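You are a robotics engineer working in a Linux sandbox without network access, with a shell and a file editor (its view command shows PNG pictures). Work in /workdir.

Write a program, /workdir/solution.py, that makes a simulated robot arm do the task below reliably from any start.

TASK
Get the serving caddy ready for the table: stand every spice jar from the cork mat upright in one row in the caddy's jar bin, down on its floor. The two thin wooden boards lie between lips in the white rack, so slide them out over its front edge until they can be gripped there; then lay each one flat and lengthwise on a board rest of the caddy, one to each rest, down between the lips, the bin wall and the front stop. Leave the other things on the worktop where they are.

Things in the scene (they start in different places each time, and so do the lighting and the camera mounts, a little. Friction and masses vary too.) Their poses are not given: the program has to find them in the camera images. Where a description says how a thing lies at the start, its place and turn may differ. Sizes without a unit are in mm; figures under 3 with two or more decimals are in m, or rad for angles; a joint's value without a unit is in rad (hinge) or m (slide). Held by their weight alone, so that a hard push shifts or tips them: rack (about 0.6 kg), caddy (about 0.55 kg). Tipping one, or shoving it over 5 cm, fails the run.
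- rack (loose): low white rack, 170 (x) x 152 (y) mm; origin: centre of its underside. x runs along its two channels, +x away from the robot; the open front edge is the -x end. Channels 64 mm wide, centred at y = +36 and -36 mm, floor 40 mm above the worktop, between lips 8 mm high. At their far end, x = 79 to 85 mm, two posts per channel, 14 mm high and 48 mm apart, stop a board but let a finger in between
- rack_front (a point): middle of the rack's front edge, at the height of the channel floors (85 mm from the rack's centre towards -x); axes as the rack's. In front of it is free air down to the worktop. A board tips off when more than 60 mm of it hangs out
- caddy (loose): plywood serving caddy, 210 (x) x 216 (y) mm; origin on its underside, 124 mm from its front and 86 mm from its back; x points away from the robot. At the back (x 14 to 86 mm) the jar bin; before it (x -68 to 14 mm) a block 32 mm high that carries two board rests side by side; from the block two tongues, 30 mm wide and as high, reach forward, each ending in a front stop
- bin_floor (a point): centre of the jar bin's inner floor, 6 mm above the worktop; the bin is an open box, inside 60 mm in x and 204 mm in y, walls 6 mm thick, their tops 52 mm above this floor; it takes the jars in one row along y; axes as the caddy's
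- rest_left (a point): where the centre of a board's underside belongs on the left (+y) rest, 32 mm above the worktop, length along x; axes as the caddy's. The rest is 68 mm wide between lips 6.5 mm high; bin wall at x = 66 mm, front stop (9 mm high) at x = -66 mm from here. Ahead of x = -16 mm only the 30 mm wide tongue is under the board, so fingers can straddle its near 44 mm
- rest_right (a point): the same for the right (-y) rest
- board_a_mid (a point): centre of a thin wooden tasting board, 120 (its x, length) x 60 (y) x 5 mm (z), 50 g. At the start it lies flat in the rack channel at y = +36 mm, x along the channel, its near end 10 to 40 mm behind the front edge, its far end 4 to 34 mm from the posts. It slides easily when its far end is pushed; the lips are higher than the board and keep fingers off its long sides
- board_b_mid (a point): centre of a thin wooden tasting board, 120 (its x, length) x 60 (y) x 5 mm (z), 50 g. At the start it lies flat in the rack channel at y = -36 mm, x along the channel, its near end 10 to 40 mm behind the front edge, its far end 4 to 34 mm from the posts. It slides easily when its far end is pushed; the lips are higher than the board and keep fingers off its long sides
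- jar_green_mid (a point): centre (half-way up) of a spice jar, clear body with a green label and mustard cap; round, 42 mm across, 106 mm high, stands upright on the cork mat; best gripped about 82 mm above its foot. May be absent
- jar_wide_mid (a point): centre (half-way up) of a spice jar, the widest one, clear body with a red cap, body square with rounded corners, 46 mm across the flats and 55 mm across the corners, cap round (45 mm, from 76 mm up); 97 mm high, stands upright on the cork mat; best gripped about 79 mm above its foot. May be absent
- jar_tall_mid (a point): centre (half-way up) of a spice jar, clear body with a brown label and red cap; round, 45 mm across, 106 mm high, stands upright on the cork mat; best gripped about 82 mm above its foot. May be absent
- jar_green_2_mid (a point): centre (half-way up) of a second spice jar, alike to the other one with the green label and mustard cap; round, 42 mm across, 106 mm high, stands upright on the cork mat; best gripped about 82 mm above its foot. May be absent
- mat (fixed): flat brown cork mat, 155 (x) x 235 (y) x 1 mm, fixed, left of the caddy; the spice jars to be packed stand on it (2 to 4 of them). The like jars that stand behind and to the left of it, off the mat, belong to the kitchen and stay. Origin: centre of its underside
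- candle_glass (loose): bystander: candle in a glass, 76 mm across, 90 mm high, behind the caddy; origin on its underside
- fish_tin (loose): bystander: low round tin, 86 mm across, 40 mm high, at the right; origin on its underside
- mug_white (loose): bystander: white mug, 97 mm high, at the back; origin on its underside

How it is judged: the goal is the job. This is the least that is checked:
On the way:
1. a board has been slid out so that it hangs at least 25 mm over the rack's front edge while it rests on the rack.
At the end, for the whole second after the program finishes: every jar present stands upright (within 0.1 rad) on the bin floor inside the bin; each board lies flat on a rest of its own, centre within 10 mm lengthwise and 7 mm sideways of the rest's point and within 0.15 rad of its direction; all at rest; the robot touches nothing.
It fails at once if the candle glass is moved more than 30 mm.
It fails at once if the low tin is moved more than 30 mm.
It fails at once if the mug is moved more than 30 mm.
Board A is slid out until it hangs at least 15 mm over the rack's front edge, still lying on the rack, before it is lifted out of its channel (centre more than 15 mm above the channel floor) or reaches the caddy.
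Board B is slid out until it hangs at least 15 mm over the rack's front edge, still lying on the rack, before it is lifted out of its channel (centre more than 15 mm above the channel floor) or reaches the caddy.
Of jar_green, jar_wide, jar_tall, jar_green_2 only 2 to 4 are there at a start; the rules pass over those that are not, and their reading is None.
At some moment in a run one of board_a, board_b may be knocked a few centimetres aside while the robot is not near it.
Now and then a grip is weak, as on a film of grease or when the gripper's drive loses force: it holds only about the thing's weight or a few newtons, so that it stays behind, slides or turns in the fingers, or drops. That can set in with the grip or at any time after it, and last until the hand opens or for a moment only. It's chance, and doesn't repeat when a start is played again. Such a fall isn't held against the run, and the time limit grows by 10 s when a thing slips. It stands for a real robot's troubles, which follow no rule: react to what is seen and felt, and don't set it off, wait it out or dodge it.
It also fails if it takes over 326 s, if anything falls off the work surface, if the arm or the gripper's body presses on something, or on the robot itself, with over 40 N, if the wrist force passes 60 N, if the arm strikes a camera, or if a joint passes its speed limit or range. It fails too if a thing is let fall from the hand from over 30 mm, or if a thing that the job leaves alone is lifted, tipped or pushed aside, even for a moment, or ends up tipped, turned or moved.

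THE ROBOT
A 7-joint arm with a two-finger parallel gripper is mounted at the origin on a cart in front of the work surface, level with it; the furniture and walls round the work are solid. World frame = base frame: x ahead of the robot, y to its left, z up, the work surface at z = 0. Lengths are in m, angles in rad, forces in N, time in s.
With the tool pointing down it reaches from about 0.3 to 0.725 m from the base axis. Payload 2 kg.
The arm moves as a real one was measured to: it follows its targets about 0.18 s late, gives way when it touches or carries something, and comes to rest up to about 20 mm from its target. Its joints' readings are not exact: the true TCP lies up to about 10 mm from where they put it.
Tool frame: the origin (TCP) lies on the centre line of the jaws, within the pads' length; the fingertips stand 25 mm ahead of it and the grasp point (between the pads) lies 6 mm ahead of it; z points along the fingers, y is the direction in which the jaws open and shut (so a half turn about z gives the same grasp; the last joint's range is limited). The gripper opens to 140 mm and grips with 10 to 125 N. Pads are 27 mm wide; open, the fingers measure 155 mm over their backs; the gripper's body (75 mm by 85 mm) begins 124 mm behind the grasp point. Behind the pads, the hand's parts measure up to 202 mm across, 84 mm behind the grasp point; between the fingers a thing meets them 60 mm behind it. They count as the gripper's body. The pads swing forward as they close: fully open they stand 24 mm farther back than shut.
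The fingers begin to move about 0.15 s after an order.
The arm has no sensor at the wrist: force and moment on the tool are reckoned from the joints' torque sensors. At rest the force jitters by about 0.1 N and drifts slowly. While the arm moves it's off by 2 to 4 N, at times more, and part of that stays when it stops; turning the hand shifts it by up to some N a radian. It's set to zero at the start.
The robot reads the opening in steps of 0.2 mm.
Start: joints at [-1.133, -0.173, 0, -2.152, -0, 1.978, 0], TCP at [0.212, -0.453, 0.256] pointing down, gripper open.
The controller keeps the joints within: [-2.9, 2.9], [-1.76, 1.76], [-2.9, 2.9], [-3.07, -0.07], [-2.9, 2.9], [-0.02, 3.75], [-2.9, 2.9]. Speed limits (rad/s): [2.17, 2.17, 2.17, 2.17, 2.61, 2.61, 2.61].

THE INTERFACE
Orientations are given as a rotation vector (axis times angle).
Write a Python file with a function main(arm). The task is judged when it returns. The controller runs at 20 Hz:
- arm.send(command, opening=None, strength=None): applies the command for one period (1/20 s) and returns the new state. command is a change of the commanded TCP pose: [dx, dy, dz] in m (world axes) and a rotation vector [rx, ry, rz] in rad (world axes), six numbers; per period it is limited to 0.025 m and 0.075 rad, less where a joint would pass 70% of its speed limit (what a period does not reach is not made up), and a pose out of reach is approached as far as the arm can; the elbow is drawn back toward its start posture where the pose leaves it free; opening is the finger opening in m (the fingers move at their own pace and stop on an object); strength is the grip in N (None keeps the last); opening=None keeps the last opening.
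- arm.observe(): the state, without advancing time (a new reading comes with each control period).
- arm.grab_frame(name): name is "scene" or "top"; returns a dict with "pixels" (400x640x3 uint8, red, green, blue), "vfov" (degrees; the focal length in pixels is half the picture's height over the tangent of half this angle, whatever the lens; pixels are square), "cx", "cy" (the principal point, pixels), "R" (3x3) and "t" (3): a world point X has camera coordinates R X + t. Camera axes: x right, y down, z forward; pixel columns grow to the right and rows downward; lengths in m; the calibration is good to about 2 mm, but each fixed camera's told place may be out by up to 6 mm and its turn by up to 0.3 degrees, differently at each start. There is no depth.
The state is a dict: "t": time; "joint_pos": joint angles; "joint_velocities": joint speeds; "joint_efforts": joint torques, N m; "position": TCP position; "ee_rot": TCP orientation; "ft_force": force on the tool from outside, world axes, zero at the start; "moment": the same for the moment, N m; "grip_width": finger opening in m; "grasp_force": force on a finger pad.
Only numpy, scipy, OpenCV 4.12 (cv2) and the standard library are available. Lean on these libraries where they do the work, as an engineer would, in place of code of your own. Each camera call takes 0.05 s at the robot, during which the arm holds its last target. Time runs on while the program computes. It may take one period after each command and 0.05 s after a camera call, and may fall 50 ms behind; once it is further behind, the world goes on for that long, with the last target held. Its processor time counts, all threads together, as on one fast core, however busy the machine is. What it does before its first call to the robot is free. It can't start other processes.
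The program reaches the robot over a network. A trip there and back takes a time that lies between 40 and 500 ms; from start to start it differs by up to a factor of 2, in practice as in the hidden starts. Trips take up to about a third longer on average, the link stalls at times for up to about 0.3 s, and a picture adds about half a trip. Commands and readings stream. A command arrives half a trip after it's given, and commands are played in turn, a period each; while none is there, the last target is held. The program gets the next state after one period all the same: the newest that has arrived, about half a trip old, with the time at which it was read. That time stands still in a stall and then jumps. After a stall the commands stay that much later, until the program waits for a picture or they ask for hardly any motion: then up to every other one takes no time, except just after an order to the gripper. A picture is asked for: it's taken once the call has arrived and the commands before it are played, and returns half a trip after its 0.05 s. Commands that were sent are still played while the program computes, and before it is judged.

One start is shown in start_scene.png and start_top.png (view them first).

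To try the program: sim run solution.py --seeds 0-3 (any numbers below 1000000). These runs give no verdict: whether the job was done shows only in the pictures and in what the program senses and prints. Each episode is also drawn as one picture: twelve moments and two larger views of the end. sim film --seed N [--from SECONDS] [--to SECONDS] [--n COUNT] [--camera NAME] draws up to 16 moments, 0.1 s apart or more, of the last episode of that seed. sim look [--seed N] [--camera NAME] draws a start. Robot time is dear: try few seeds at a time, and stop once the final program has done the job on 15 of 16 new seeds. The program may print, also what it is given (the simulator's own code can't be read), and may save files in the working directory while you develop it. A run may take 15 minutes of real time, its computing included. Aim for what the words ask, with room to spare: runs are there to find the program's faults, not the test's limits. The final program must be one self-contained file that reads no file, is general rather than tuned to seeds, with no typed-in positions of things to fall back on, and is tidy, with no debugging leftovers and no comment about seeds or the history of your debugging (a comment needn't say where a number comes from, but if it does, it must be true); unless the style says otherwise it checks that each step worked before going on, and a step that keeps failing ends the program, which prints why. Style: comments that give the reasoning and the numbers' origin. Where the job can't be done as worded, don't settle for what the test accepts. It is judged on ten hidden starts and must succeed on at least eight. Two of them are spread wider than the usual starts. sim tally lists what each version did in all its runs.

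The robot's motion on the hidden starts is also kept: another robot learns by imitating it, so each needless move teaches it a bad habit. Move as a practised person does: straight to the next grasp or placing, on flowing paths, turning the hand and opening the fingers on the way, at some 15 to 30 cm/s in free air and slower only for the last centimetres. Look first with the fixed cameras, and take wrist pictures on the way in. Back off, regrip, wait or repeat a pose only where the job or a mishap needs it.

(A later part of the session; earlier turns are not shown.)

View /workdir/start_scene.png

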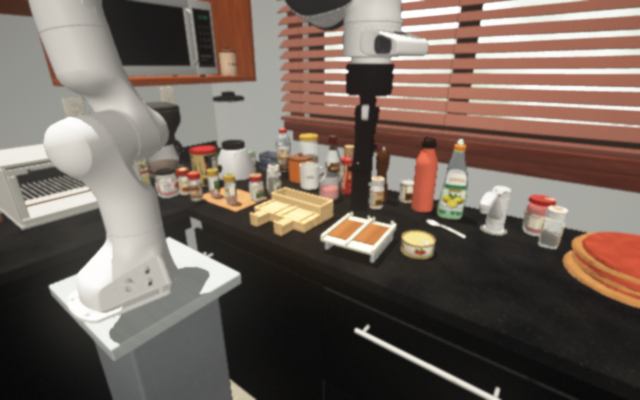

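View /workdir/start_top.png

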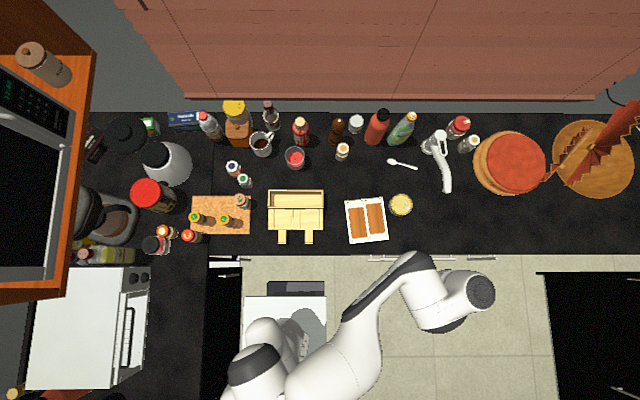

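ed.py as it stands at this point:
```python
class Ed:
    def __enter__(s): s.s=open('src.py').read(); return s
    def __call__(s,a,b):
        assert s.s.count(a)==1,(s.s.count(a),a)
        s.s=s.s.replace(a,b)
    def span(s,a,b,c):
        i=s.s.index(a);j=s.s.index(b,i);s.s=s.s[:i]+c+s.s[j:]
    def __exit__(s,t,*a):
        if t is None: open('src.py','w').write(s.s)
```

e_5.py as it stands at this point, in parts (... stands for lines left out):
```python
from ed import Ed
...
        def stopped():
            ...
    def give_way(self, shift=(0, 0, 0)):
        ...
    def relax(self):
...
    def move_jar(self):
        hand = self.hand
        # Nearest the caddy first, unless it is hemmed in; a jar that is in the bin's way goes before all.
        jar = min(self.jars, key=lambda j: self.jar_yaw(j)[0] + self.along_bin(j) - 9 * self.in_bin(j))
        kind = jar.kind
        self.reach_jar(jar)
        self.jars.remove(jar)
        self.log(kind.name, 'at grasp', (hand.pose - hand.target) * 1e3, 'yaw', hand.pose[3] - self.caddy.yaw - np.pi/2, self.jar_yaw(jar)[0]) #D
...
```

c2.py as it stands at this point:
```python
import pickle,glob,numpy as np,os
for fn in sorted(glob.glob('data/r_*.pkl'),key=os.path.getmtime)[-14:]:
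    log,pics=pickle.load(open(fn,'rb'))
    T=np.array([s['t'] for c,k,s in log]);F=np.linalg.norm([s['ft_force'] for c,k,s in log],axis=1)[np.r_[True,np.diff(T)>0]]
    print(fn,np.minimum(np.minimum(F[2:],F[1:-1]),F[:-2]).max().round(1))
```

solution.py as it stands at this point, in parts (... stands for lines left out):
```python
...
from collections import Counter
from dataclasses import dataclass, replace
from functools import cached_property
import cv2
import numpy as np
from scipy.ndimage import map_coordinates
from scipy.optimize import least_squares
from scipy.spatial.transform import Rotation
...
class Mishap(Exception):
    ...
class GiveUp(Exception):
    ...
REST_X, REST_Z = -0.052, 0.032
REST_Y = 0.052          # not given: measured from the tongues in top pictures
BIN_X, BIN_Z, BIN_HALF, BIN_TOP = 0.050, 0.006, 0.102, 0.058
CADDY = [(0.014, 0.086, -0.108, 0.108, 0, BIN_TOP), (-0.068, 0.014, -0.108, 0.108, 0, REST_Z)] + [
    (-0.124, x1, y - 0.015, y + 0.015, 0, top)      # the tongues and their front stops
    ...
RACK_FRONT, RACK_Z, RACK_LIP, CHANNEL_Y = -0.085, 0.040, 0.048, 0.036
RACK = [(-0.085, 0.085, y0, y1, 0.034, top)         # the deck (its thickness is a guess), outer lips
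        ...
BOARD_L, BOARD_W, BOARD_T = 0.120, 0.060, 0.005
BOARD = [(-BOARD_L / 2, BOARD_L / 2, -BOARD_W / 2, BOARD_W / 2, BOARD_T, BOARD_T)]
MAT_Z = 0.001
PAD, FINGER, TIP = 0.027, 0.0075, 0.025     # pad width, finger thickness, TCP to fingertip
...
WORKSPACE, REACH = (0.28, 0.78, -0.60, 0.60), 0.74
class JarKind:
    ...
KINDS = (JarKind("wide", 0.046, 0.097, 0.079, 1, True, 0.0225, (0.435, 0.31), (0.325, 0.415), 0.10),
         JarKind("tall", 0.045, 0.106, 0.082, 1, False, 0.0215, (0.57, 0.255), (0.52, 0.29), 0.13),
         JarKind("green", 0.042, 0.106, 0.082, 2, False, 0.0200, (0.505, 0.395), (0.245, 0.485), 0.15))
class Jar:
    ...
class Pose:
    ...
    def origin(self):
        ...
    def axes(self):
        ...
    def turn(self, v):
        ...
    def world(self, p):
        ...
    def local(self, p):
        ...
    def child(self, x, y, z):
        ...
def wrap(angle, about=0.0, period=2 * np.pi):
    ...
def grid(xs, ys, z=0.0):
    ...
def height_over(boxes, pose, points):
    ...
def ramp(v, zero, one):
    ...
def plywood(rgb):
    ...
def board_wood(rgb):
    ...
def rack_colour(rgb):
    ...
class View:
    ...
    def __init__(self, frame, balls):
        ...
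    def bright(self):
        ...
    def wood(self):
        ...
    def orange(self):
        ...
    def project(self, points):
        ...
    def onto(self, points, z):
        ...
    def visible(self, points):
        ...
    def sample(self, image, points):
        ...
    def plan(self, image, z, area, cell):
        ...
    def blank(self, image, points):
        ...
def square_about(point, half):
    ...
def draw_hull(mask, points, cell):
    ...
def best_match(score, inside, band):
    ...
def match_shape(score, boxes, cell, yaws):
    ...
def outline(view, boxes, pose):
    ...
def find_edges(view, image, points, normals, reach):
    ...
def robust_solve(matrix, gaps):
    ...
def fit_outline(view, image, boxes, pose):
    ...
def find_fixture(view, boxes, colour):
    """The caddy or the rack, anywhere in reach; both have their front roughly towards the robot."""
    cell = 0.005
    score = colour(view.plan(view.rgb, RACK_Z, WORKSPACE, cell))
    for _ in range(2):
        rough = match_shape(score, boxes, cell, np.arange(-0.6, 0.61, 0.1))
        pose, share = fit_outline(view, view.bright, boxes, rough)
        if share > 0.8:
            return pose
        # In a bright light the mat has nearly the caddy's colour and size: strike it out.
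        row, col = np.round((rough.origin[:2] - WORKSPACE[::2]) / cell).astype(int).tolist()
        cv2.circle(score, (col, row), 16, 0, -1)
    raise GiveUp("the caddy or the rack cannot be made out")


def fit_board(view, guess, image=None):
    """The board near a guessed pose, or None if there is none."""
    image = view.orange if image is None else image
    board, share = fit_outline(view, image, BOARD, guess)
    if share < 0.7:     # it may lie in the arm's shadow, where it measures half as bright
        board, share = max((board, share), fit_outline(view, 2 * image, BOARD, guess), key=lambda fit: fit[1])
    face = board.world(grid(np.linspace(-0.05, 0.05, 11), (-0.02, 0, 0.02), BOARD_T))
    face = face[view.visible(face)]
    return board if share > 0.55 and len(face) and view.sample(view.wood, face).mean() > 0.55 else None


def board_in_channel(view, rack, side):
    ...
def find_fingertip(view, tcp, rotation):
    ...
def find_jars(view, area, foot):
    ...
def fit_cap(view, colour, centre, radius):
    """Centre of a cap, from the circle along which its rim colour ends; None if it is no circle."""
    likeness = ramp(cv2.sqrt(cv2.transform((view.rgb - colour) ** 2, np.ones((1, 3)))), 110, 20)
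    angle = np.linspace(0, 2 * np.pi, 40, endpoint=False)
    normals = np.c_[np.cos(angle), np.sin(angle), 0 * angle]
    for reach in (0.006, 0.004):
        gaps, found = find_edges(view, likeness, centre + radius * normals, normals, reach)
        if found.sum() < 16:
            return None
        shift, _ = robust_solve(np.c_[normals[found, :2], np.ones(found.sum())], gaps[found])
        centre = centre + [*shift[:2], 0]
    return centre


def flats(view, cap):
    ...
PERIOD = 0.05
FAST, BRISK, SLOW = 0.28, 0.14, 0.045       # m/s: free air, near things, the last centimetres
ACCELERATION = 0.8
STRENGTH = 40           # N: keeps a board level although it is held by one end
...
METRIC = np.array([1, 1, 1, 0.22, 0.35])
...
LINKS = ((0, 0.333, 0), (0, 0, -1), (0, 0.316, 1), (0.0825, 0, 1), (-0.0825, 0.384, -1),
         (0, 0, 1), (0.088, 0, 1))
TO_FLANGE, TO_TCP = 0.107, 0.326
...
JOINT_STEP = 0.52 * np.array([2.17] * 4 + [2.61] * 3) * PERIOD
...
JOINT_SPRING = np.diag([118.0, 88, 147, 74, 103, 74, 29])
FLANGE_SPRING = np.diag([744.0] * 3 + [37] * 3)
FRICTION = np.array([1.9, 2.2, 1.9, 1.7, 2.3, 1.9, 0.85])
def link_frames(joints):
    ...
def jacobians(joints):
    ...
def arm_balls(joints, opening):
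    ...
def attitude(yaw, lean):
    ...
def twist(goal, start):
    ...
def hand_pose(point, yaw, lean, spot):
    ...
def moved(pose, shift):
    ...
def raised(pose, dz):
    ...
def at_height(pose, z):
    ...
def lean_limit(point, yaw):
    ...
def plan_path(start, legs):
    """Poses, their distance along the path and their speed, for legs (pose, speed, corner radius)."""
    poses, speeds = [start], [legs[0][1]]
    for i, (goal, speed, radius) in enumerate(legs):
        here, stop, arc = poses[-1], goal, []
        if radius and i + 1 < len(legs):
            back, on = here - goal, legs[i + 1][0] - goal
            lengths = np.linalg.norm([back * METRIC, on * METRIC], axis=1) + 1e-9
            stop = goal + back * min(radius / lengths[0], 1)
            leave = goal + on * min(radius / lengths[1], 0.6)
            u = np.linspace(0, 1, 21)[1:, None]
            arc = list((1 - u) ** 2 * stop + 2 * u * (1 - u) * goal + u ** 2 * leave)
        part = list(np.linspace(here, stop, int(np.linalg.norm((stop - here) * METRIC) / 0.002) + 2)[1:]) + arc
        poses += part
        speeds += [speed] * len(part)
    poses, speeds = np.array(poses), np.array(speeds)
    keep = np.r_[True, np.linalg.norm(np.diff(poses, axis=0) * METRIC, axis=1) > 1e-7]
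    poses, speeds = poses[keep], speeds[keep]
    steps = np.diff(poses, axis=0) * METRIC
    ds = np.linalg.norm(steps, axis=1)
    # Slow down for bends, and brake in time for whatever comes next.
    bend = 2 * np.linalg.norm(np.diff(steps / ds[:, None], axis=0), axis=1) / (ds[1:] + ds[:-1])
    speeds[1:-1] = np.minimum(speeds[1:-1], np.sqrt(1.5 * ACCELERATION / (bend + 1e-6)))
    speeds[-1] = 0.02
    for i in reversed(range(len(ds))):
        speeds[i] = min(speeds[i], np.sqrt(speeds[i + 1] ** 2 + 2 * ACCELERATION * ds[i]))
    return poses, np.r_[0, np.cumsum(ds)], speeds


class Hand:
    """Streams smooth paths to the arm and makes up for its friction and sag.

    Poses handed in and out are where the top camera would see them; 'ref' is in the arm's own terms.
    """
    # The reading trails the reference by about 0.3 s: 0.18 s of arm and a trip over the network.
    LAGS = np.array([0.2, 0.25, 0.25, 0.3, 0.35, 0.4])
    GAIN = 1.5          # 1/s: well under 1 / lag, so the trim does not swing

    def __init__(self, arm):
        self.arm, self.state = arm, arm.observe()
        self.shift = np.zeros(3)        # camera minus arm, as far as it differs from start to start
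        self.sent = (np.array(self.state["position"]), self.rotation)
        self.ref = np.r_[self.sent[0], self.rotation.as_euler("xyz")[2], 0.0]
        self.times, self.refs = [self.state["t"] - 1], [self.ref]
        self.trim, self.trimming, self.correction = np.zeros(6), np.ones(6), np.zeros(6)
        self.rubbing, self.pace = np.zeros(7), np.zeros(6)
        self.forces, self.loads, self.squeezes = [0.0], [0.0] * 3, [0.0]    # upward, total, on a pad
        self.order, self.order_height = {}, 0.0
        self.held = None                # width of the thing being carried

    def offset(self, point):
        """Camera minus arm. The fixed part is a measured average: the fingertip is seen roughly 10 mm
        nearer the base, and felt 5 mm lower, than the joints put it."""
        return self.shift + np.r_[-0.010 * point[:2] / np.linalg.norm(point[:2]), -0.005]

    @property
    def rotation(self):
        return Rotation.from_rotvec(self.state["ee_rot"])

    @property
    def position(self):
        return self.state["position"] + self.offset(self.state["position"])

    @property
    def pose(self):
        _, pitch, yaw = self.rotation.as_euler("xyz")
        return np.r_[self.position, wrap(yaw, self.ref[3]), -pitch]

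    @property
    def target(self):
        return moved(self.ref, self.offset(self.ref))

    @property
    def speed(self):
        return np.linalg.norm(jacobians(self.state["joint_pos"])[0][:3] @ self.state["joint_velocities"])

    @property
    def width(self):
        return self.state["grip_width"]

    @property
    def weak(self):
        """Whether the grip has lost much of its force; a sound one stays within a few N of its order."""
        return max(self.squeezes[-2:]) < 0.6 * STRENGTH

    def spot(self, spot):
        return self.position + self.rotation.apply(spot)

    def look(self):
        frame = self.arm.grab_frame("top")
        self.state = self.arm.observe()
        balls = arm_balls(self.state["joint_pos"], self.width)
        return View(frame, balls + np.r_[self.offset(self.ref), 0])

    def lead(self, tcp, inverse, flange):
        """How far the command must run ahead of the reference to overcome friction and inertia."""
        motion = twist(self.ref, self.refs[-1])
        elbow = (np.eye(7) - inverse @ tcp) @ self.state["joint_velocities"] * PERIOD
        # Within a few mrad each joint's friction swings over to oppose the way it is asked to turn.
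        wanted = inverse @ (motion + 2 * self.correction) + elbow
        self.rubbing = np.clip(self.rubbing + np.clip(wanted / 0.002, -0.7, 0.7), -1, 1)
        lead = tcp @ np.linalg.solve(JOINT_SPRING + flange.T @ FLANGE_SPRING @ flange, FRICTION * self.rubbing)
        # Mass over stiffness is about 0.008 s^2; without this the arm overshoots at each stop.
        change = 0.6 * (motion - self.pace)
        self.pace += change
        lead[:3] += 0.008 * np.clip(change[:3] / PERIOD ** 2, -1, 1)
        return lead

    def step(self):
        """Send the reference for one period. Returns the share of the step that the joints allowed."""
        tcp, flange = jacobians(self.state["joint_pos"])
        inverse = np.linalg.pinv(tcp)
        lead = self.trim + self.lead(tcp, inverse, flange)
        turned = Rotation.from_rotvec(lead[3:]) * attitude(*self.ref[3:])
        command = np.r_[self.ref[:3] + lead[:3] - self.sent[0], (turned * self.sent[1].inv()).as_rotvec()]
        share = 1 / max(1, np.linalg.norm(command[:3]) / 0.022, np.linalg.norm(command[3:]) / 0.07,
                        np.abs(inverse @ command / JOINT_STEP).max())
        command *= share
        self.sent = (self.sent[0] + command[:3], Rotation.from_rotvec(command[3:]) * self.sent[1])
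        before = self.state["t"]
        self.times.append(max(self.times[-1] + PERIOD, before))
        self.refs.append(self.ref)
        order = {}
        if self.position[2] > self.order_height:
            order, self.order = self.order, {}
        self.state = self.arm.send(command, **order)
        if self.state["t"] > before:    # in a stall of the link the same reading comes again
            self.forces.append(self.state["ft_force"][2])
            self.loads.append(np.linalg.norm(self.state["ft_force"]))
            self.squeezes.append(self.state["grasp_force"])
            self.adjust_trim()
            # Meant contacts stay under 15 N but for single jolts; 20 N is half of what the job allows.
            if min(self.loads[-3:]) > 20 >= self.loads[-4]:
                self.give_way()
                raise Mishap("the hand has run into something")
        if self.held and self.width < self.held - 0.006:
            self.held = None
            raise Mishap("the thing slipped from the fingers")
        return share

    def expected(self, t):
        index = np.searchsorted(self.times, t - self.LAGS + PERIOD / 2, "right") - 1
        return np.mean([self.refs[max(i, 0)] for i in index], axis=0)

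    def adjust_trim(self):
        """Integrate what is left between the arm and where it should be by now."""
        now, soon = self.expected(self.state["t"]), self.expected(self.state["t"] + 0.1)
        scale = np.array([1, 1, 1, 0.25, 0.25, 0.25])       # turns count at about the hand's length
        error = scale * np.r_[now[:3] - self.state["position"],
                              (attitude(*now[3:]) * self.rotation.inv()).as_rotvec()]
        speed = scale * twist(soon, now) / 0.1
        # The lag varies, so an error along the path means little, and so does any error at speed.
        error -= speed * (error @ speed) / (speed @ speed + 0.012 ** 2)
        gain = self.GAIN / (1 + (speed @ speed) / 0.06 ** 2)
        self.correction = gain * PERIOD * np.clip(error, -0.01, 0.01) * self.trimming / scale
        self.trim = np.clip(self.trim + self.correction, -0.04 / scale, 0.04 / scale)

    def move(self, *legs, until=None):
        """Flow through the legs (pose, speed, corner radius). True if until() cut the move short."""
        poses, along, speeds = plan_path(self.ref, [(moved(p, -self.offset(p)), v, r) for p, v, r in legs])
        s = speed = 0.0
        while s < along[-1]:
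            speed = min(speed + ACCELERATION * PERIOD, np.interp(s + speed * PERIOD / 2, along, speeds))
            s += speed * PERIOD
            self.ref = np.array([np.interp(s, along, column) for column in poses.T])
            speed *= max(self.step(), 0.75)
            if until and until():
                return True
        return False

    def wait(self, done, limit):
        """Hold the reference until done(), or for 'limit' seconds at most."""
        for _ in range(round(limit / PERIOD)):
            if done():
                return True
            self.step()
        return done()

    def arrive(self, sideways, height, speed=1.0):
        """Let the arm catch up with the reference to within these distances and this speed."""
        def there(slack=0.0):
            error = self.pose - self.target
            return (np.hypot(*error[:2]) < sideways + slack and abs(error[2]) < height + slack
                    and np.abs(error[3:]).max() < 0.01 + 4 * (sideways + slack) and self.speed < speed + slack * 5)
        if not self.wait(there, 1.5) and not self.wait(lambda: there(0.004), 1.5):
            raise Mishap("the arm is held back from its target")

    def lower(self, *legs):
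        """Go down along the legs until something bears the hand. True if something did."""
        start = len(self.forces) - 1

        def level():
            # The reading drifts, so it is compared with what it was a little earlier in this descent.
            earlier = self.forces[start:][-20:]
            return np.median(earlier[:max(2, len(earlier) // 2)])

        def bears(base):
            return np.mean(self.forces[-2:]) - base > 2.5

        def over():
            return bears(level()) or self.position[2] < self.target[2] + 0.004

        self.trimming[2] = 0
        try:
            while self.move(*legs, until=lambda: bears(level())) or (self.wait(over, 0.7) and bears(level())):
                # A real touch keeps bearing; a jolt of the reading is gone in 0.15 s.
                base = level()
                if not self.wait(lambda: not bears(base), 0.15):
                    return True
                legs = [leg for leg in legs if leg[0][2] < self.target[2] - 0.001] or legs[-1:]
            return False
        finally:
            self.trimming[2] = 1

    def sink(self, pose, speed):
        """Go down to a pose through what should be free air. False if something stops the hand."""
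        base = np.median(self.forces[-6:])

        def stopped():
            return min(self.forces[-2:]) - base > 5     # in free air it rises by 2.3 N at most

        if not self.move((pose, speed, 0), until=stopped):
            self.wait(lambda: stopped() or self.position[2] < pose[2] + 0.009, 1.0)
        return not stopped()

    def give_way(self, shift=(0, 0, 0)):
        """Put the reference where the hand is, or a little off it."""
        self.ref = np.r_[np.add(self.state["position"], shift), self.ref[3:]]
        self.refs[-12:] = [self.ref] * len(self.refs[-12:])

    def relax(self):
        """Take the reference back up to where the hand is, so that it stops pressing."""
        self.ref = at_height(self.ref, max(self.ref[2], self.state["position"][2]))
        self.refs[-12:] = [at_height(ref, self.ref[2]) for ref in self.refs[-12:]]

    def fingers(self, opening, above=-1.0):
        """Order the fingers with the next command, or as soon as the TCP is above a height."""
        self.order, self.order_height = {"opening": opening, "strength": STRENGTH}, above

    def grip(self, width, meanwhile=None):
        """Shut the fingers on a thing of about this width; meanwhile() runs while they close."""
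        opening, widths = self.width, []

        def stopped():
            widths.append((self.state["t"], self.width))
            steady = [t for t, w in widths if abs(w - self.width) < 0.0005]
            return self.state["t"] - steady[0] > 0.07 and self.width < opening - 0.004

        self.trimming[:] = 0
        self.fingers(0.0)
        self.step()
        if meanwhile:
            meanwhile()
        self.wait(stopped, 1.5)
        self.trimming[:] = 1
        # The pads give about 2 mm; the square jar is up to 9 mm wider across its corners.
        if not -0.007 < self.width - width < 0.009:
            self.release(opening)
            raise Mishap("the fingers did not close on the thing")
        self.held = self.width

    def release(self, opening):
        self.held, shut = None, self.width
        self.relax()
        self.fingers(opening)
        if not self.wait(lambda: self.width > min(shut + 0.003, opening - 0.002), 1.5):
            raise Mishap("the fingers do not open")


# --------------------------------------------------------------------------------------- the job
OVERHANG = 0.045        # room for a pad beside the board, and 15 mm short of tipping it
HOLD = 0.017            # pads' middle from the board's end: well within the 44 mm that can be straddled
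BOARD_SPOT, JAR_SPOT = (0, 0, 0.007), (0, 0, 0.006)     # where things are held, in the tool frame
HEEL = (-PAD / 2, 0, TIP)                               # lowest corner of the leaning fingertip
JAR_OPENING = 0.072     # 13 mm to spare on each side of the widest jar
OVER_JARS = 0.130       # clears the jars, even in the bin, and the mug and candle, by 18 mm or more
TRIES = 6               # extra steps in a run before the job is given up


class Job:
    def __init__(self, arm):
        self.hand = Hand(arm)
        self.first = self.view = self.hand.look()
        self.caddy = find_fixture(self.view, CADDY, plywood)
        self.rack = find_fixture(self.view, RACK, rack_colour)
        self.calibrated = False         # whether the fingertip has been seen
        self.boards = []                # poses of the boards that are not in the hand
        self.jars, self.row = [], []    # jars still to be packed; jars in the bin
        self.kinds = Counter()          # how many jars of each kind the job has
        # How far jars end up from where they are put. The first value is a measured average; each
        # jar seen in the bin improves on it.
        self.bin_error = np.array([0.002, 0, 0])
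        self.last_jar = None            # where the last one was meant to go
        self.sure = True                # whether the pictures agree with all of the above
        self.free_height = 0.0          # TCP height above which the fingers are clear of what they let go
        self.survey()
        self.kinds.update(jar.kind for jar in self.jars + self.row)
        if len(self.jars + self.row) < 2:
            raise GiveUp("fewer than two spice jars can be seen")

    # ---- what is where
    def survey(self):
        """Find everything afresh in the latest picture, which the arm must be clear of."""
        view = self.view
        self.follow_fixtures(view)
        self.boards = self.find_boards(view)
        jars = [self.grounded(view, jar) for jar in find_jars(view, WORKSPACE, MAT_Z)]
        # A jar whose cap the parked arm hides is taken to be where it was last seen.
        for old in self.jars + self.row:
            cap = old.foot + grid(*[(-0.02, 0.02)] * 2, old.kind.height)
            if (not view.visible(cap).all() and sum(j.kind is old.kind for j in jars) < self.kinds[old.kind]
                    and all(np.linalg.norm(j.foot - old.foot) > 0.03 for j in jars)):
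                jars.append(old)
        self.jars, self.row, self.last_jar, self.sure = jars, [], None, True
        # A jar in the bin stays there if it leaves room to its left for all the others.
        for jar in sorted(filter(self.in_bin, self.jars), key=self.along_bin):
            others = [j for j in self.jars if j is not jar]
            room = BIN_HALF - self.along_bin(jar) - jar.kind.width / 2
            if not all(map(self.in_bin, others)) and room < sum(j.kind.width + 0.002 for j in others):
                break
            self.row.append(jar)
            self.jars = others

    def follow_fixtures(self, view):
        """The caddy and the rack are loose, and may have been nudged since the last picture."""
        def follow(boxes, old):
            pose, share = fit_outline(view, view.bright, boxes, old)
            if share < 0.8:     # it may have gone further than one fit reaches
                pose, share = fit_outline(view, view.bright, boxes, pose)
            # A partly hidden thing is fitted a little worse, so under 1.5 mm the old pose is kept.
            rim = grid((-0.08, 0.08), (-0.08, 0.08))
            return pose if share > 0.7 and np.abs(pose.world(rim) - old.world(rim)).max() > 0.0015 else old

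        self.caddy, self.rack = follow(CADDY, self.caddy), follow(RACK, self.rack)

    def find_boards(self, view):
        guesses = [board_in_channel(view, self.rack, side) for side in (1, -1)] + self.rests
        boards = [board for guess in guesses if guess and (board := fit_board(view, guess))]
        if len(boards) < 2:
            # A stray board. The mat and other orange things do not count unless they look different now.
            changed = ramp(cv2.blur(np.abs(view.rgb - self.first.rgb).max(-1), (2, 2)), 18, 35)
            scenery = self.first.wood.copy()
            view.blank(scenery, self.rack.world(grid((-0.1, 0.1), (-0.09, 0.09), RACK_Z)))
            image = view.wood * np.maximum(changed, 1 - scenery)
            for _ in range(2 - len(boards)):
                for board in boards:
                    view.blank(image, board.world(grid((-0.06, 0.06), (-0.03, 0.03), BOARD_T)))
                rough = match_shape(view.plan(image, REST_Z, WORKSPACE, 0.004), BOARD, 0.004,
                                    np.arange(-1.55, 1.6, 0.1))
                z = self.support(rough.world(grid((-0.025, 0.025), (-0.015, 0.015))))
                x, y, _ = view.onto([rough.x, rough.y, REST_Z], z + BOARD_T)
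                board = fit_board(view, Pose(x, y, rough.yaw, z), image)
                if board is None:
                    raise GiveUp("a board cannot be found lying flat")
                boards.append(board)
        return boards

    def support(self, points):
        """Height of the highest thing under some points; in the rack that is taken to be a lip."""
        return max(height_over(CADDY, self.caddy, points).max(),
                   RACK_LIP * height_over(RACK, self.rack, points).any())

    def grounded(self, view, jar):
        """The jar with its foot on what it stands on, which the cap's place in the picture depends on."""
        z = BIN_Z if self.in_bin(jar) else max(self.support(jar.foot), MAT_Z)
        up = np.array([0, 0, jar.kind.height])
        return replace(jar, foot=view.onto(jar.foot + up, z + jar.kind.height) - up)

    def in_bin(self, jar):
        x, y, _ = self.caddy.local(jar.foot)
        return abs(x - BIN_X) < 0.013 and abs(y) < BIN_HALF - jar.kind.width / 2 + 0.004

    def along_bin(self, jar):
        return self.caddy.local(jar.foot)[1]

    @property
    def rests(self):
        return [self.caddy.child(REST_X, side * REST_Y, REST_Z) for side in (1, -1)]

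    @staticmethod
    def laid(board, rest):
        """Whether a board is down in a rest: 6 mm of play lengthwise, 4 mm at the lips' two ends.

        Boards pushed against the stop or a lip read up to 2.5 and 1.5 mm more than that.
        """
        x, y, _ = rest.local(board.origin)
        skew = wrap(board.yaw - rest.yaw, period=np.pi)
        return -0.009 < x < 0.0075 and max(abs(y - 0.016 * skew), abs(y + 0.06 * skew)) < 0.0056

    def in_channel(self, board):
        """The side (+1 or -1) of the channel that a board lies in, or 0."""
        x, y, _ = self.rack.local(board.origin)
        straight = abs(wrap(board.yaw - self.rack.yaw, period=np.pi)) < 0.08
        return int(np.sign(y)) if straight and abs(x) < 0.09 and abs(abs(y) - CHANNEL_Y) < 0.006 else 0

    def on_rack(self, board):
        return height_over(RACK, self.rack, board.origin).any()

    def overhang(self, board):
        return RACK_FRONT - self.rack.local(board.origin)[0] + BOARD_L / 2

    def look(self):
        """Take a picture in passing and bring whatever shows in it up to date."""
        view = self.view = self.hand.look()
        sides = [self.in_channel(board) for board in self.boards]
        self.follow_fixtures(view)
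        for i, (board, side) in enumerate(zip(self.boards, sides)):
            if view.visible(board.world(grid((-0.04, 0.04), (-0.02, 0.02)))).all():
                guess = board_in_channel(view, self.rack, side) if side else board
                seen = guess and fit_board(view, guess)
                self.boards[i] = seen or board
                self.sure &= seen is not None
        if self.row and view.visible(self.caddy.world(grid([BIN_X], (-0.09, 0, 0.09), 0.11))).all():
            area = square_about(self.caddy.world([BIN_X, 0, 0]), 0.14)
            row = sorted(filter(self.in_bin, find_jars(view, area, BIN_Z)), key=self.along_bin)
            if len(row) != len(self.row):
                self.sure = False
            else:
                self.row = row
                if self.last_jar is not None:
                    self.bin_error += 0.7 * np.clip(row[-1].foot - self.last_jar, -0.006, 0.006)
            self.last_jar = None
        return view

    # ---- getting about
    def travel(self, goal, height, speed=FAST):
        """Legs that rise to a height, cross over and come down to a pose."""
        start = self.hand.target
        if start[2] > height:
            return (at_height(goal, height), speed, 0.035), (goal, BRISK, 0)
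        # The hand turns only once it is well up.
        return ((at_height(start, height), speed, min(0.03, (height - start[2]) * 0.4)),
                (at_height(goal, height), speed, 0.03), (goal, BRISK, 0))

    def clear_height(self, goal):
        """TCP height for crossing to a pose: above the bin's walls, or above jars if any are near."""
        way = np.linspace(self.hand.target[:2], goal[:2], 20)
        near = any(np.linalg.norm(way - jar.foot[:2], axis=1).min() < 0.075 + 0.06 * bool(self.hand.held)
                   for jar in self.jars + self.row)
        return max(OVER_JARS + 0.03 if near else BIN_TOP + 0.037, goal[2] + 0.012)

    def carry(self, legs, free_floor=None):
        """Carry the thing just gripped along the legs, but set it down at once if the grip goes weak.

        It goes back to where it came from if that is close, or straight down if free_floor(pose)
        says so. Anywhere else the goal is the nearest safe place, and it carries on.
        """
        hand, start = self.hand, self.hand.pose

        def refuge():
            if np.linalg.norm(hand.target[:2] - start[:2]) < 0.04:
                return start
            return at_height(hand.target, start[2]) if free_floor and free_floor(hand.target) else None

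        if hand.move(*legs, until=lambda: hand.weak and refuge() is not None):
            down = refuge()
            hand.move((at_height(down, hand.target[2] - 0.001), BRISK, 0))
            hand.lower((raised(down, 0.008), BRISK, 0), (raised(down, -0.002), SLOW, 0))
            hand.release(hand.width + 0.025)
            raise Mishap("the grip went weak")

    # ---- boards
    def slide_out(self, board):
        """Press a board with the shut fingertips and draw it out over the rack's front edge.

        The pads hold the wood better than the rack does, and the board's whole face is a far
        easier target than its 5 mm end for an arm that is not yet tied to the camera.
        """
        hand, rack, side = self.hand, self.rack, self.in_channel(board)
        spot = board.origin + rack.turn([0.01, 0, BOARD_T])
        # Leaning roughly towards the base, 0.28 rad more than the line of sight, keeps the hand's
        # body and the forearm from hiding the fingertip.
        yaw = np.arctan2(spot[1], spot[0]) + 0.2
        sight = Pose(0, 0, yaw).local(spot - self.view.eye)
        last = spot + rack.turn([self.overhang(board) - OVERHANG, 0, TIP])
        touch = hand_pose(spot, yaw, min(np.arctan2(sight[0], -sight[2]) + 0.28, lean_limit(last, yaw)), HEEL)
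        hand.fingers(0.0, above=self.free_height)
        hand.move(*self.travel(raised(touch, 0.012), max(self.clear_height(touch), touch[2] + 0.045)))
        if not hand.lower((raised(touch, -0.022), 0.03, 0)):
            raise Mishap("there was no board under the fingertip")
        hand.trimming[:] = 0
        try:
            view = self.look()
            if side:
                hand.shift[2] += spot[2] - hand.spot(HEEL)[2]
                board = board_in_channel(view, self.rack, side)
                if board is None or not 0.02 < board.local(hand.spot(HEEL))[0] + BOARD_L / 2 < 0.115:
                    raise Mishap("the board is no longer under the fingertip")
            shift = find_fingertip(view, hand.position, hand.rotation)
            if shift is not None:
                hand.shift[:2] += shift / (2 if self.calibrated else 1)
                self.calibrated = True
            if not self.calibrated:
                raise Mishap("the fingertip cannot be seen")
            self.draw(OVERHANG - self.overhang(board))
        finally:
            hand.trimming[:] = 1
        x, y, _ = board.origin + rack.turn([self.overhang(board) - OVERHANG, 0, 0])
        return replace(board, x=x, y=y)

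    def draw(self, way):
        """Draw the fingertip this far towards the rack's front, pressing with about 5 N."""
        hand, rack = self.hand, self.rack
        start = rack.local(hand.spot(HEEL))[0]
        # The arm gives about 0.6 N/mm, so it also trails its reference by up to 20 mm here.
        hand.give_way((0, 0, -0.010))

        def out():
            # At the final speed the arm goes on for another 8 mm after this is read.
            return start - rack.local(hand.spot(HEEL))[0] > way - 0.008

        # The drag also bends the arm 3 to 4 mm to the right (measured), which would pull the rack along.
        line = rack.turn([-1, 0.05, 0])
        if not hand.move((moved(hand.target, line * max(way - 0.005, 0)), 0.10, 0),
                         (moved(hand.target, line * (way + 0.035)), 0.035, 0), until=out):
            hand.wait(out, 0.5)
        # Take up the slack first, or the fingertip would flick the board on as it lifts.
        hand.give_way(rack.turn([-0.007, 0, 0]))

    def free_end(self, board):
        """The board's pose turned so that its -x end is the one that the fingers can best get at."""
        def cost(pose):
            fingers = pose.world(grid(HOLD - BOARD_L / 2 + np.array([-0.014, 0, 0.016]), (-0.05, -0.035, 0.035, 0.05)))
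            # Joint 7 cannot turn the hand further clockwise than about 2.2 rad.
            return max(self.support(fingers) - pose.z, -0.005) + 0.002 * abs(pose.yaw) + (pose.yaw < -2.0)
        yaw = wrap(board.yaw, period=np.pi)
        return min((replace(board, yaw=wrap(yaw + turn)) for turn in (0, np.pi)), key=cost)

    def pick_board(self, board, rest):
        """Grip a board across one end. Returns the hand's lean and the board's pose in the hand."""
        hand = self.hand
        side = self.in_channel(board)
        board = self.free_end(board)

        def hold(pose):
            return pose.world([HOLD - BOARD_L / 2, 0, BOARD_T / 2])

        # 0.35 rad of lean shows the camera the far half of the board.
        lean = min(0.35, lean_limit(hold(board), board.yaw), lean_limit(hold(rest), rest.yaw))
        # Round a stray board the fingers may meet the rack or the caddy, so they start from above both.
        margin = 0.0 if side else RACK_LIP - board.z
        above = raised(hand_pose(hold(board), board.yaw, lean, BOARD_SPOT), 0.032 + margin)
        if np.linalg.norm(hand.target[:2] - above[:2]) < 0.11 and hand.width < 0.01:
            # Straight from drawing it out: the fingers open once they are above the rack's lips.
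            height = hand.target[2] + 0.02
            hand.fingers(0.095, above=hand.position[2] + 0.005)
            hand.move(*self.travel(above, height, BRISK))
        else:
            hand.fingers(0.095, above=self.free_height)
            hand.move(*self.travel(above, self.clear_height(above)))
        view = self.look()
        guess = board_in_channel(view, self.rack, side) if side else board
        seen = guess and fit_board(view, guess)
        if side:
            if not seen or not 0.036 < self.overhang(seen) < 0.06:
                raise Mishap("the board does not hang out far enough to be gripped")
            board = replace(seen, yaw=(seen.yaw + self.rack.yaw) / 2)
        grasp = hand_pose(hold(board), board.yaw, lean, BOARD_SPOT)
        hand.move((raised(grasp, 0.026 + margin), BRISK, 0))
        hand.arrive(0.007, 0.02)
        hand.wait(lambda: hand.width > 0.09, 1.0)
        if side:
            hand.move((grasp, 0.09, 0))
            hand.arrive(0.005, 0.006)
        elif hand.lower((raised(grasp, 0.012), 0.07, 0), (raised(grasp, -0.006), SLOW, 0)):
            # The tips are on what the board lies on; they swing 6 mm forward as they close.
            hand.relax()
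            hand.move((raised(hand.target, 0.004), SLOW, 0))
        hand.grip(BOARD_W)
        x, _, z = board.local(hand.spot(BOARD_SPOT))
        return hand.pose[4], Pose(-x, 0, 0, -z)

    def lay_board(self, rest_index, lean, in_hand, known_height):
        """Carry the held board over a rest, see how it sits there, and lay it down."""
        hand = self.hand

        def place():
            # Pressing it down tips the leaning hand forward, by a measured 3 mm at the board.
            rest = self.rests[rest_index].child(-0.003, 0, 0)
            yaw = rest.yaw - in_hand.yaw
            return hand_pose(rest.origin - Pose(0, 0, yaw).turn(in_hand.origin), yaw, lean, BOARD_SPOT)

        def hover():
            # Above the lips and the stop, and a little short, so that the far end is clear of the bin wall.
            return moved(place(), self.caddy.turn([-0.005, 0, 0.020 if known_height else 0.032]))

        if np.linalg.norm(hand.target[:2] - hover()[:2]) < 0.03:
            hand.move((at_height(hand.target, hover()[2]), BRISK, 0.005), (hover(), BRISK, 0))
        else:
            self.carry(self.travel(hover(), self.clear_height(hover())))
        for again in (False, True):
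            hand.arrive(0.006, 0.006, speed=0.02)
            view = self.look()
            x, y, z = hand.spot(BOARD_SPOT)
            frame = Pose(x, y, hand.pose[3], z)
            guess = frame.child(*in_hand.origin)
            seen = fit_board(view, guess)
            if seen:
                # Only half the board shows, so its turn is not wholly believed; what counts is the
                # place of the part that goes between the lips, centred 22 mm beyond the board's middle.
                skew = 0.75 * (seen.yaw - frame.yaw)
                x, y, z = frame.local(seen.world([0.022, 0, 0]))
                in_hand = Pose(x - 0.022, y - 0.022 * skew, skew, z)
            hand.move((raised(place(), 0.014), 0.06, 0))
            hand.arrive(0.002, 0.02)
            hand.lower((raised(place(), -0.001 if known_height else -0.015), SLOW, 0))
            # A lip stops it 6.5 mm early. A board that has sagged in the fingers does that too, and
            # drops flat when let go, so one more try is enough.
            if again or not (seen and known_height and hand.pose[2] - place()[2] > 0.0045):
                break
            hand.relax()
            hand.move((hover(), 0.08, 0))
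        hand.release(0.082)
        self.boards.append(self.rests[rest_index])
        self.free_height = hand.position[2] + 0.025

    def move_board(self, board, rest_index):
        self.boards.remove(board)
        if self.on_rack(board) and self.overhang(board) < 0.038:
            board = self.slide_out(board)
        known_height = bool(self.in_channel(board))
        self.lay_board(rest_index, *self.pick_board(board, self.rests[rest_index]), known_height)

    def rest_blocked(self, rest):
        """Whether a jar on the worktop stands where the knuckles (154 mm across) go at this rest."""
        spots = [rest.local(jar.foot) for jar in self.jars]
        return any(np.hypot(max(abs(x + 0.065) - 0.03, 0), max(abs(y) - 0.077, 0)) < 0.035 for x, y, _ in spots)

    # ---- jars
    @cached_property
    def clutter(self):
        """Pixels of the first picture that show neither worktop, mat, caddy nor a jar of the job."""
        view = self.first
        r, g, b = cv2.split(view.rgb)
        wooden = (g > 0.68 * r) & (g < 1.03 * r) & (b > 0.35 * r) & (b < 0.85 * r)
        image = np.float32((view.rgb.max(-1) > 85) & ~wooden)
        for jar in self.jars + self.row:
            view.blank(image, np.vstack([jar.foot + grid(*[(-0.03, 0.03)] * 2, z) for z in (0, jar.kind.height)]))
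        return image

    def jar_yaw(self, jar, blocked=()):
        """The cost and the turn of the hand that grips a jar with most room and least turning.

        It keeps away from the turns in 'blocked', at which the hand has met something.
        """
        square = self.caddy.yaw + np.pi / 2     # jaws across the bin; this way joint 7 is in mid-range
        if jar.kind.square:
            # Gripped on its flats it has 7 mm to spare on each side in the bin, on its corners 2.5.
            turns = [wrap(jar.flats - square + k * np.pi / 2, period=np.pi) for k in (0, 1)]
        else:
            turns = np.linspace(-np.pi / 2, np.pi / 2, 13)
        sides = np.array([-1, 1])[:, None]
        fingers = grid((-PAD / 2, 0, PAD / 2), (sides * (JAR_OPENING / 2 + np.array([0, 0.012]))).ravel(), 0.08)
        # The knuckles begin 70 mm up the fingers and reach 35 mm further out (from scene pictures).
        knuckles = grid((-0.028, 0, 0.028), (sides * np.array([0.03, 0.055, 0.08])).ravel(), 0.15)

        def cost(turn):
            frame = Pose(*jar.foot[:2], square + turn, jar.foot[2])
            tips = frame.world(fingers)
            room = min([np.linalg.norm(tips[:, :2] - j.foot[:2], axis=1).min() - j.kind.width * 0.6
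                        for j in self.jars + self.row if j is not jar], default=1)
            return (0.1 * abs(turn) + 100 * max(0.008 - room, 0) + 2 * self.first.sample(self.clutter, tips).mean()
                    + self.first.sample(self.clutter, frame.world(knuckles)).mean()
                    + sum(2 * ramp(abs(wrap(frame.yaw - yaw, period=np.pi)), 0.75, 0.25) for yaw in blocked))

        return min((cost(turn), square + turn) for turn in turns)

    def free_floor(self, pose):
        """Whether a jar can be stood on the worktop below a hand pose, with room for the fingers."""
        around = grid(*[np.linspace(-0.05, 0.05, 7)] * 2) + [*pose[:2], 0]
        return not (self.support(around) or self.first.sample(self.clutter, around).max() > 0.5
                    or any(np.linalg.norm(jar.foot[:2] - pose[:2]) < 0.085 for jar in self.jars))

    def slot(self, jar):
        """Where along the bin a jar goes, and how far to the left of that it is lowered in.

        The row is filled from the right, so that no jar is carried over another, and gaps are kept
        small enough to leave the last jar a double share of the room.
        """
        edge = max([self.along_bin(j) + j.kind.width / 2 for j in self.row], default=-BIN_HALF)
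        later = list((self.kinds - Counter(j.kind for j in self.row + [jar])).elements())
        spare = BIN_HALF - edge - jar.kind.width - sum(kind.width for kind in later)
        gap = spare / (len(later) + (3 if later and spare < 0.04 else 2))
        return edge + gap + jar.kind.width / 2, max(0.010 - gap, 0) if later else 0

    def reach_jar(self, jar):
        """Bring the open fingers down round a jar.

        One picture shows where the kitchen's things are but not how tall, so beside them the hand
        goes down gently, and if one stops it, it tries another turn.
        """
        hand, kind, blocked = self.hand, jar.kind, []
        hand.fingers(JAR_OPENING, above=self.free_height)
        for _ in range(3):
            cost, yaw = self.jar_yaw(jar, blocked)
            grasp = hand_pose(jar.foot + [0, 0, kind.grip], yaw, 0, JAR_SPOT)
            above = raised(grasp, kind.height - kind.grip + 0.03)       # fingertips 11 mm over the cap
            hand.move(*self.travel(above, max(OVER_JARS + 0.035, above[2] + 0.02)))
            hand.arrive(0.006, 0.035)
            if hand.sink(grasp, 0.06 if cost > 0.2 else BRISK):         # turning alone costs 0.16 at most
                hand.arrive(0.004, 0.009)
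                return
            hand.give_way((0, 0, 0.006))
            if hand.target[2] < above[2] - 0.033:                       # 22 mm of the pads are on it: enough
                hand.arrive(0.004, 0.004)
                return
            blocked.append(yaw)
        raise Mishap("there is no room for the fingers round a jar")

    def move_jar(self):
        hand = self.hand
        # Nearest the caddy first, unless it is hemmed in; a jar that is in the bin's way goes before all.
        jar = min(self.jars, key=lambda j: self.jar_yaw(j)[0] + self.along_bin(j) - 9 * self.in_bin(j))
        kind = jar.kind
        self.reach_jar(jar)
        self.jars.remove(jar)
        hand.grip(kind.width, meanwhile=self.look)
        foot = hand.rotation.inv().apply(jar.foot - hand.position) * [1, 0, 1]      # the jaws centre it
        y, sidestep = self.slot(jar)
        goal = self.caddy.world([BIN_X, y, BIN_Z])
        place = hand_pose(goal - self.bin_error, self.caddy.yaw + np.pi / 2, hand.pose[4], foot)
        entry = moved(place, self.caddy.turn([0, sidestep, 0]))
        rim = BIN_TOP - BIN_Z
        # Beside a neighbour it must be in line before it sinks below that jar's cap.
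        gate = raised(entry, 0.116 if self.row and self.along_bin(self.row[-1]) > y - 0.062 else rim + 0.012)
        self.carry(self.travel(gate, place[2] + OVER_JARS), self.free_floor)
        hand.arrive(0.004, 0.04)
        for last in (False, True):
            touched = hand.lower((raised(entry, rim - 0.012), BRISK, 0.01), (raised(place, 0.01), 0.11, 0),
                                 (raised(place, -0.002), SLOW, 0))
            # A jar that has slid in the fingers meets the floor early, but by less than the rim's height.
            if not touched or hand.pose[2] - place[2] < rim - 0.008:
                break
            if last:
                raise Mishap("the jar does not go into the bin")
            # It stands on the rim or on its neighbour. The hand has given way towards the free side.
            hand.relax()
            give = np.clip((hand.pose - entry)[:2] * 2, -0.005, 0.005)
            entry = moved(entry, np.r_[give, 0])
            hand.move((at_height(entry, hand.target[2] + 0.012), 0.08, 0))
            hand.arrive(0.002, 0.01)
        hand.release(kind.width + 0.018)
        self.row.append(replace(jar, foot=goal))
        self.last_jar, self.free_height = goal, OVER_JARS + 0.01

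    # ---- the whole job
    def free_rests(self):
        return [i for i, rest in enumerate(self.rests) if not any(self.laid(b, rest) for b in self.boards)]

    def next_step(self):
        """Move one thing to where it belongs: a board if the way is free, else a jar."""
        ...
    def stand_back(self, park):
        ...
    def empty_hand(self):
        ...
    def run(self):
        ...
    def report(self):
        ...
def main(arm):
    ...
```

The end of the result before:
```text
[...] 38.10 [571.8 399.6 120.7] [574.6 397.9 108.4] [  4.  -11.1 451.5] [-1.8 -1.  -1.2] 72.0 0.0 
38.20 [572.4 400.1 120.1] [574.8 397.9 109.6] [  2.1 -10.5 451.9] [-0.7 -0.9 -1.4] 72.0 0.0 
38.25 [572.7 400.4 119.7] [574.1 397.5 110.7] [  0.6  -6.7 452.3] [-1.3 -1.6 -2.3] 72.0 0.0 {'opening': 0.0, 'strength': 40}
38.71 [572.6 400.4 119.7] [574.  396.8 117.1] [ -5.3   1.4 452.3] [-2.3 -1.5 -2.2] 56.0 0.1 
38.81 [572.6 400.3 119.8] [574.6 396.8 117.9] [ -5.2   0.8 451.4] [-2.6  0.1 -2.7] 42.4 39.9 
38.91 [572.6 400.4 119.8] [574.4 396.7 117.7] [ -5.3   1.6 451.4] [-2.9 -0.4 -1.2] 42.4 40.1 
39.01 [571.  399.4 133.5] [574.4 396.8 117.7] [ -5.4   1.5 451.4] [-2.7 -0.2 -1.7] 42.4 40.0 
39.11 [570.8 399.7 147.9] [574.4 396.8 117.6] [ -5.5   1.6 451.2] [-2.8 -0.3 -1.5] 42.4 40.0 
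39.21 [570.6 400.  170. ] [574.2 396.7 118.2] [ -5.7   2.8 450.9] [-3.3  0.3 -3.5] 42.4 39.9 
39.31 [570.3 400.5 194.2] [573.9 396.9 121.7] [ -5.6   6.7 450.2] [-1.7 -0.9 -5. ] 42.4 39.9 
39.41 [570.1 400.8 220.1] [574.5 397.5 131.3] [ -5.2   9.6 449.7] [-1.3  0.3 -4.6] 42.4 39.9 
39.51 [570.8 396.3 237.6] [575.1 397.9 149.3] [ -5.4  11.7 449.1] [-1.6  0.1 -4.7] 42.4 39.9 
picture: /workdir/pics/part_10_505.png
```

```bash
cd /workdir; python - <<'EOF'
from ed import Ed
with Ed() as r:
    r('''    """The caddy or the rack, anywhere in reach; both have their front roughly towards the robot."""''',
      '''    """The caddy or the rack, anywhere in reach, or None; both have their front roughly towards the robot."""''')
    r('''    raise GiveUp("the caddy or the rack cannot be made out")
''','''    return None
''')
    r('''        self.calibrated = False ''','''        if not (self.caddy and self.rack):
            raise GiveUp("the caddy or the rack cannot be made out")
        self.calibrated = False ''')
    r('''        self.follow_fixtures(view)
        self.boards = self.find_boards(view)
''','''        self.caddy = follow(view, CADDY, self.caddy) or find_fixture(view, CADDY, plywood) or self.caddy
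        self.rack = follow(view, RACK, self.rack) or find_fixture(view, RACK, rack_colour) or self.rack
        self.boards = self.find_boards(view)
''')
    r.span('''    def follow_fixtures(self, view):''','''    def find_boards''','')
    r('''        self.follow_fixtures(view)
''','''        self.caddy = follow(view, CADDY, self.caddy) or self.caddy
        self.rack = follow(view, RACK, self.rack) or self.rack
''')
    r('''def fit_board(view''','''def follow(view, boxes, old):
    """The caddy or the rack, which may have been nudged from its old pose; None if it is not seen there."""
    pose, share = fit_outline(view, view.bright, boxes, old)
    if share < 0.8:     # it may have gone further than one fit reaches
        pose, share = fit_outline(view, view.bright, boxes, pose)
    if share < 0.7:
        return None
    # A partly hidden thing is fitted a little worse, so under 1.5 mm the old pose is kept.
    rim = grid((-0.08, 0.08), (-0.08, 0.08))
    return pose if np.abs(pose.world(rim) - old.world(rim)).max() > 0.0015 else old


def fit_board(view''')
    # touch
    r('''    @property
    def speed(self):
        return np.linalg.norm(jacobians(self.state["joint_pos"])[0][:3] @ self.state["joint_velocities"])
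''','''    @property
    def velocity(self):
        return jacobians(self.state["joint_pos"])[0][:3] @ self.state["joint_velocities"]
''')
    r('''                    and np.abs(error[3:]).max() < 0.01 + 4 * (sideways + slack) and self.speed < speed + slack * 5)''',
      '''                    and np.abs(error[3:]).max() < 0.01 + 4 * (sideways + slack)
                    and np.linalg.norm(self.velocity) < speed + slack * 5)''')
    r('''            return np.mean(self.forces[-2:]) - base > 2.5
''','''            # Motion alone can shift the reading that much, but only a touch also stops the hand.
            return np.mean(self.forces[-2:]) - base > 2.5 and self.velocity[2] > -0.02
''')
    r('''                # A real touch keeps bearing; a jolt of the reading is gone in 0.15 s.
                base = level()
                if not self.wait(lambda: not bears(base), 0.15):
                    return True
''','''                # A real touch keeps bearing; a jolt of the reading is gone within three more.
                base, enough = level(), len(self.forces) + 3
                self.wait(lambda: len(self.forces) >= enough or not bears(base), 0.6)
                if bears(base):
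                    return True
''')
    r('''        Boards pushed against the stop or a lip read up to 2.5 and 1.5 mm more than that.''',
      '''        Boards pushed against the stop or a lip read up to 3 and 1.5 mm more than that.''')
    r('return -0.009 < x < 0.0075','return -0.010 < x < 0.0075')
    r('np.array([0.002, 0, 0])','np.array([0.0035, 0, 0])')
    r.span('''        foot = hand.rotation.inv().apply(jar.foot''','''    # ---- the whole job''','''        start = hand.pose
        try:
            self.stow_jar(jar)
        except Mishap:
            if hand.held:       # let go over the bin it could topple, so it goes back to where it stood
                hand.relax()
                hand.move(*self.travel(raised(start, 0.03), start[2] + OVER_JARS))
                self.set_down(start)
            raise

    def stow_jar(self, jar):
        """Carry the jar just gripped to its slot and stand it on the bin's floor."""
        hand, rim = self.hand, BIN_TOP - BIN_Z
        foot = hand.rotation.inv().apply(jar.foot - hand.position) * [1, 0, 1]      # the jaws centre it
        y, sidestep = self.slot(jar)
        goal = self.caddy.world([BIN_X, y, BIN_Z])
        aim = hand_pose(goal - self.bin_error, self.caddy.yaw + np.pi / 2, hand.pose[4], foot)
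        # Beside a neighbour it must be in line before it sinks below that jar's cap.
        gate = 0.116 if self.row and self.along_bin(self.row[-1]) > y - 0.062 else rim + 0.012
        self.carry(self.travel(moved(aim, self.caddy.turn([0, sidestep, gate])), aim[2] + OVER_JARS), self.free_floor)
        hand.arrive(0.004, 0.04)
        self.log('gate', (hand.pose - hand.target) * 1e3, hand.width) #D
        # If it meets the rim it is tried again on either side, by a little more than its 7 mm of play.
        shift, across = np.zeros(3), [-0.008, 0.008]
        while True:
            place = moved(aim, self.caddy.turn(shift))
            entry = moved(place, self.caddy.turn([0, sidestep, 0]))
            # At 7 cm/s a touch is felt before the arm presses with more than about 15 N.
            touched = hand.lower((raised(entry, rim + 0.004), BRISK, 0), (raised(entry, rim - 0.012), 0.07, 0.01),
                                 (raised(place, 0.01), 0.07, 0), (raised(place, -0.002), SLOW, 0))
            short = hand.pose[2] - place[2]
            self.log('down', touched, (hand.pose - place) * 1e3, 'y', y, sidestep) #D
            # A jar that has slid in the fingers meets the floor early, but by less than the rim's height.
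            if not touched or short < rim - 0.008:
                break
            if not across:
                raise Mishap("the jar does not go into the bin")
            if short > rim + 0.02 and shift[1] <= 0:        # on its neighbour's cap
                shift[1] = 0.005
            else:                                           # on a long wall, or on an end wall close by
                at_end = abs(y + sidestep) + jar.kind.width / 2 > BIN_HALF - 0.008
                shift[:2] = across.pop(0), -0.003 * np.sign(y) * at_end
            hand.relax()
            above = moved(aim, self.caddy.turn(shift + [0, sidestep, short + 0.012]))
            hand.move((at_height(hand.target, above[2]), 0.08, 0.004), (above, 0.08, 0))
            hand.arrive(0.002, 0.01)
        hand.release(jar.kind.width + 0.018)
        self.bin_error -= self.caddy.turn([shift[0], 0, 0])
        self.row.append(replace(jar, foot=goal))
        self.last_jar, self.free_height = goal, OVER_JARS + 0.01

''')
    r('''            hand.lower((raised(down, 0.008), BRISK, 0), (raised(down, -0.002), SLOW, 0))
            hand.release(hand.width + 0.025)
            raise Mishap("the grip went weak")
''','''            self.set_down(down)
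            raise Mishap("the grip went weak")

    def set_down(self, pose):
        self.hand.lower((raised(pose, 0.008), BRISK, 0), (raised(pose, -0.002), SLOW, 0))
        self.hand.release(self.hand.width + 0.025)
''')
    r('''        kind = jar.kind
        self.reach_jar(jar)''','''        self.reach_jar(jar)''')
    r("self.log(kind.name, 'at grasp'","self.log(jar.kind.name, 'at grasp'")
    r('hand.grip(kind.width, meanwhile','hand.grip(jar.kind.width, meanwhile')
EOF
python -m pyflakes src.py; grep -n 'self.speed\|hand.speed' src.py; sed -n '/def lower/,/def give_way/p' src.py
cat > c5.py <<'EOF'
import pickle,glob,os,numpy as np
from src import *
def V(p): return View(p[1],arm_balls(p[2]['joint_pos'],p[2]['grip_width'])+[-.008,0,-.005,0])
for fn in sorted(glob.glob('data/r_*.pkl'),key=os.path.getmtime)[-17:]:
  _,pics=pickle.load(open(fn,'rb'));c0=find_fixture(V(pics[0]),CADDY,plywood);v=V(pics[-1]);c=follow(v,CADDY,c0)
  f=find_fixture(v,CADDY,plywood);w=follow(v,CADDY,Pose(c0.x+.012,c0.y,c0.yaw+.2))
  print(fn,*[p and (np.r_[c0.local(p.origin)[:2],p.yaw-c0.yaw]*1e3).round() for p in (c,f,w)])
EOF
python c5.py
```

```text
    def lower(self, *legs):
        """Go down along the legs until something bears the hand. True if something did."""
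        start = len(self.forces) - 1

        def level():
            # The reading drifts, so it is compared with what it was a little earlier in this descent.
            earlier = self.forces[start:][-20:]
            return np.median(earlier[:max(2, len(earlier) // 2)])

        def bears(base):
            # Motion alone can shift the reading that much, but only a touch also stops the hand.
            return np.mean(self.forces[-2:]) - base > 2.5 and self.velocity[2] > -0.02

        def over():
            return bears(level()) or self.position[2] < self.target[2] + 0.004

        self.trimming[2] = 0
        try:
            while self.move(*legs, until=lambda: bears(level())) or (self.wait(over, 0.7) and bears(level())):
                # A real touch keeps bearing; a jolt of the reading is gone within three more.
                base, enough = level(), len(self.forces) + 3
                self.wait(lambda: len(self.forces) >= enough or not bears(base), 0.6)
                if bears(base):
                    return True
                legs = [leg for leg in legs if leg[0][2] < self.target[2] - 0.001] or legs[-1:]
            return False
        finally:
            self.trimming[2] = 1

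    def sink(self, pose, speed):
        """Go down to a pose through what should be free air. False if something stops the hand."""
        base = np.median(self.forces[-6:])

        def stopped():
            return min(self.forces[-2:]) - base > 5     # in free air it rises by 2.3 N at most

        if not self.move((pose, speed, 0), until=stopped):
            self.wait(lambda: stopped() or self.position[2] < pose[2] + 0.009, 1.0)
        return not stopped()

    def give_way(self, shift=(0, 0, 0)):
data/r_8570.pkl [0. 0. 0.] [-0. -0.  1.] [-0. -0.  2.]
data/r_39175.pkl [0. 0. 0.] [-0. -0.  0.] [-0. -1. -1.]
data/r_6023.pkl [0. 0. 0.] [-0. -1. -0.] None
data/r_91510.pkl [0. 0. 0.] [ 1.  0. -6.] [ 1.  0. -6.]
data/r_76716.pkl [0. 0. 0.] [-0.  0. -0.] None
data/r_78335.pkl [ 5. -9. 39.] [ 5. -8. 37.] [ 5. -9. 44.]
data/r_88241.pkl [ 1. -0. 12.] [ 1. -0. 12.] [ 1. -0. 12.]
data/r_47512.pkl [0. 0. 0.] [-0. -0.  2.] None
data/r_63012.pkl [0. 0. 0.] [-0.  0.  2.] [-0.  0.  0.]
data/r_59875.pkl [ 3. -0. 62.] [ 3. -0. 62.] [ 3. -0. 61.]
data/r_54131.pkl [0. 0. 0.] [-0.  0.  1.] [-0.  0.  2.]
data/r_62121.pkl [0. 0. 0.] [-0. -0.  1.] [-0. -0. -0.]
data/r_35617.pkl [0. 0. 0.] [-0. -0.  2.] [-0. -0.  2.]
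data/r_46707.pkl [0. 0. 0.] [ 0. -1. 10.] [ 0. -1. 10.]
data/r_3305.pkl [0. 0. 0.] [-0. -0.  2.] [ 0. -0. 13.]
data/r_92011.pkl [0. 0. 0.] [-0. -0.  3.] [-0. -0.  2.]
data/r_96963.pkl [ 1. -0.  7.] [ 1. -0.  7.] [ 1. -0. 16.]
```

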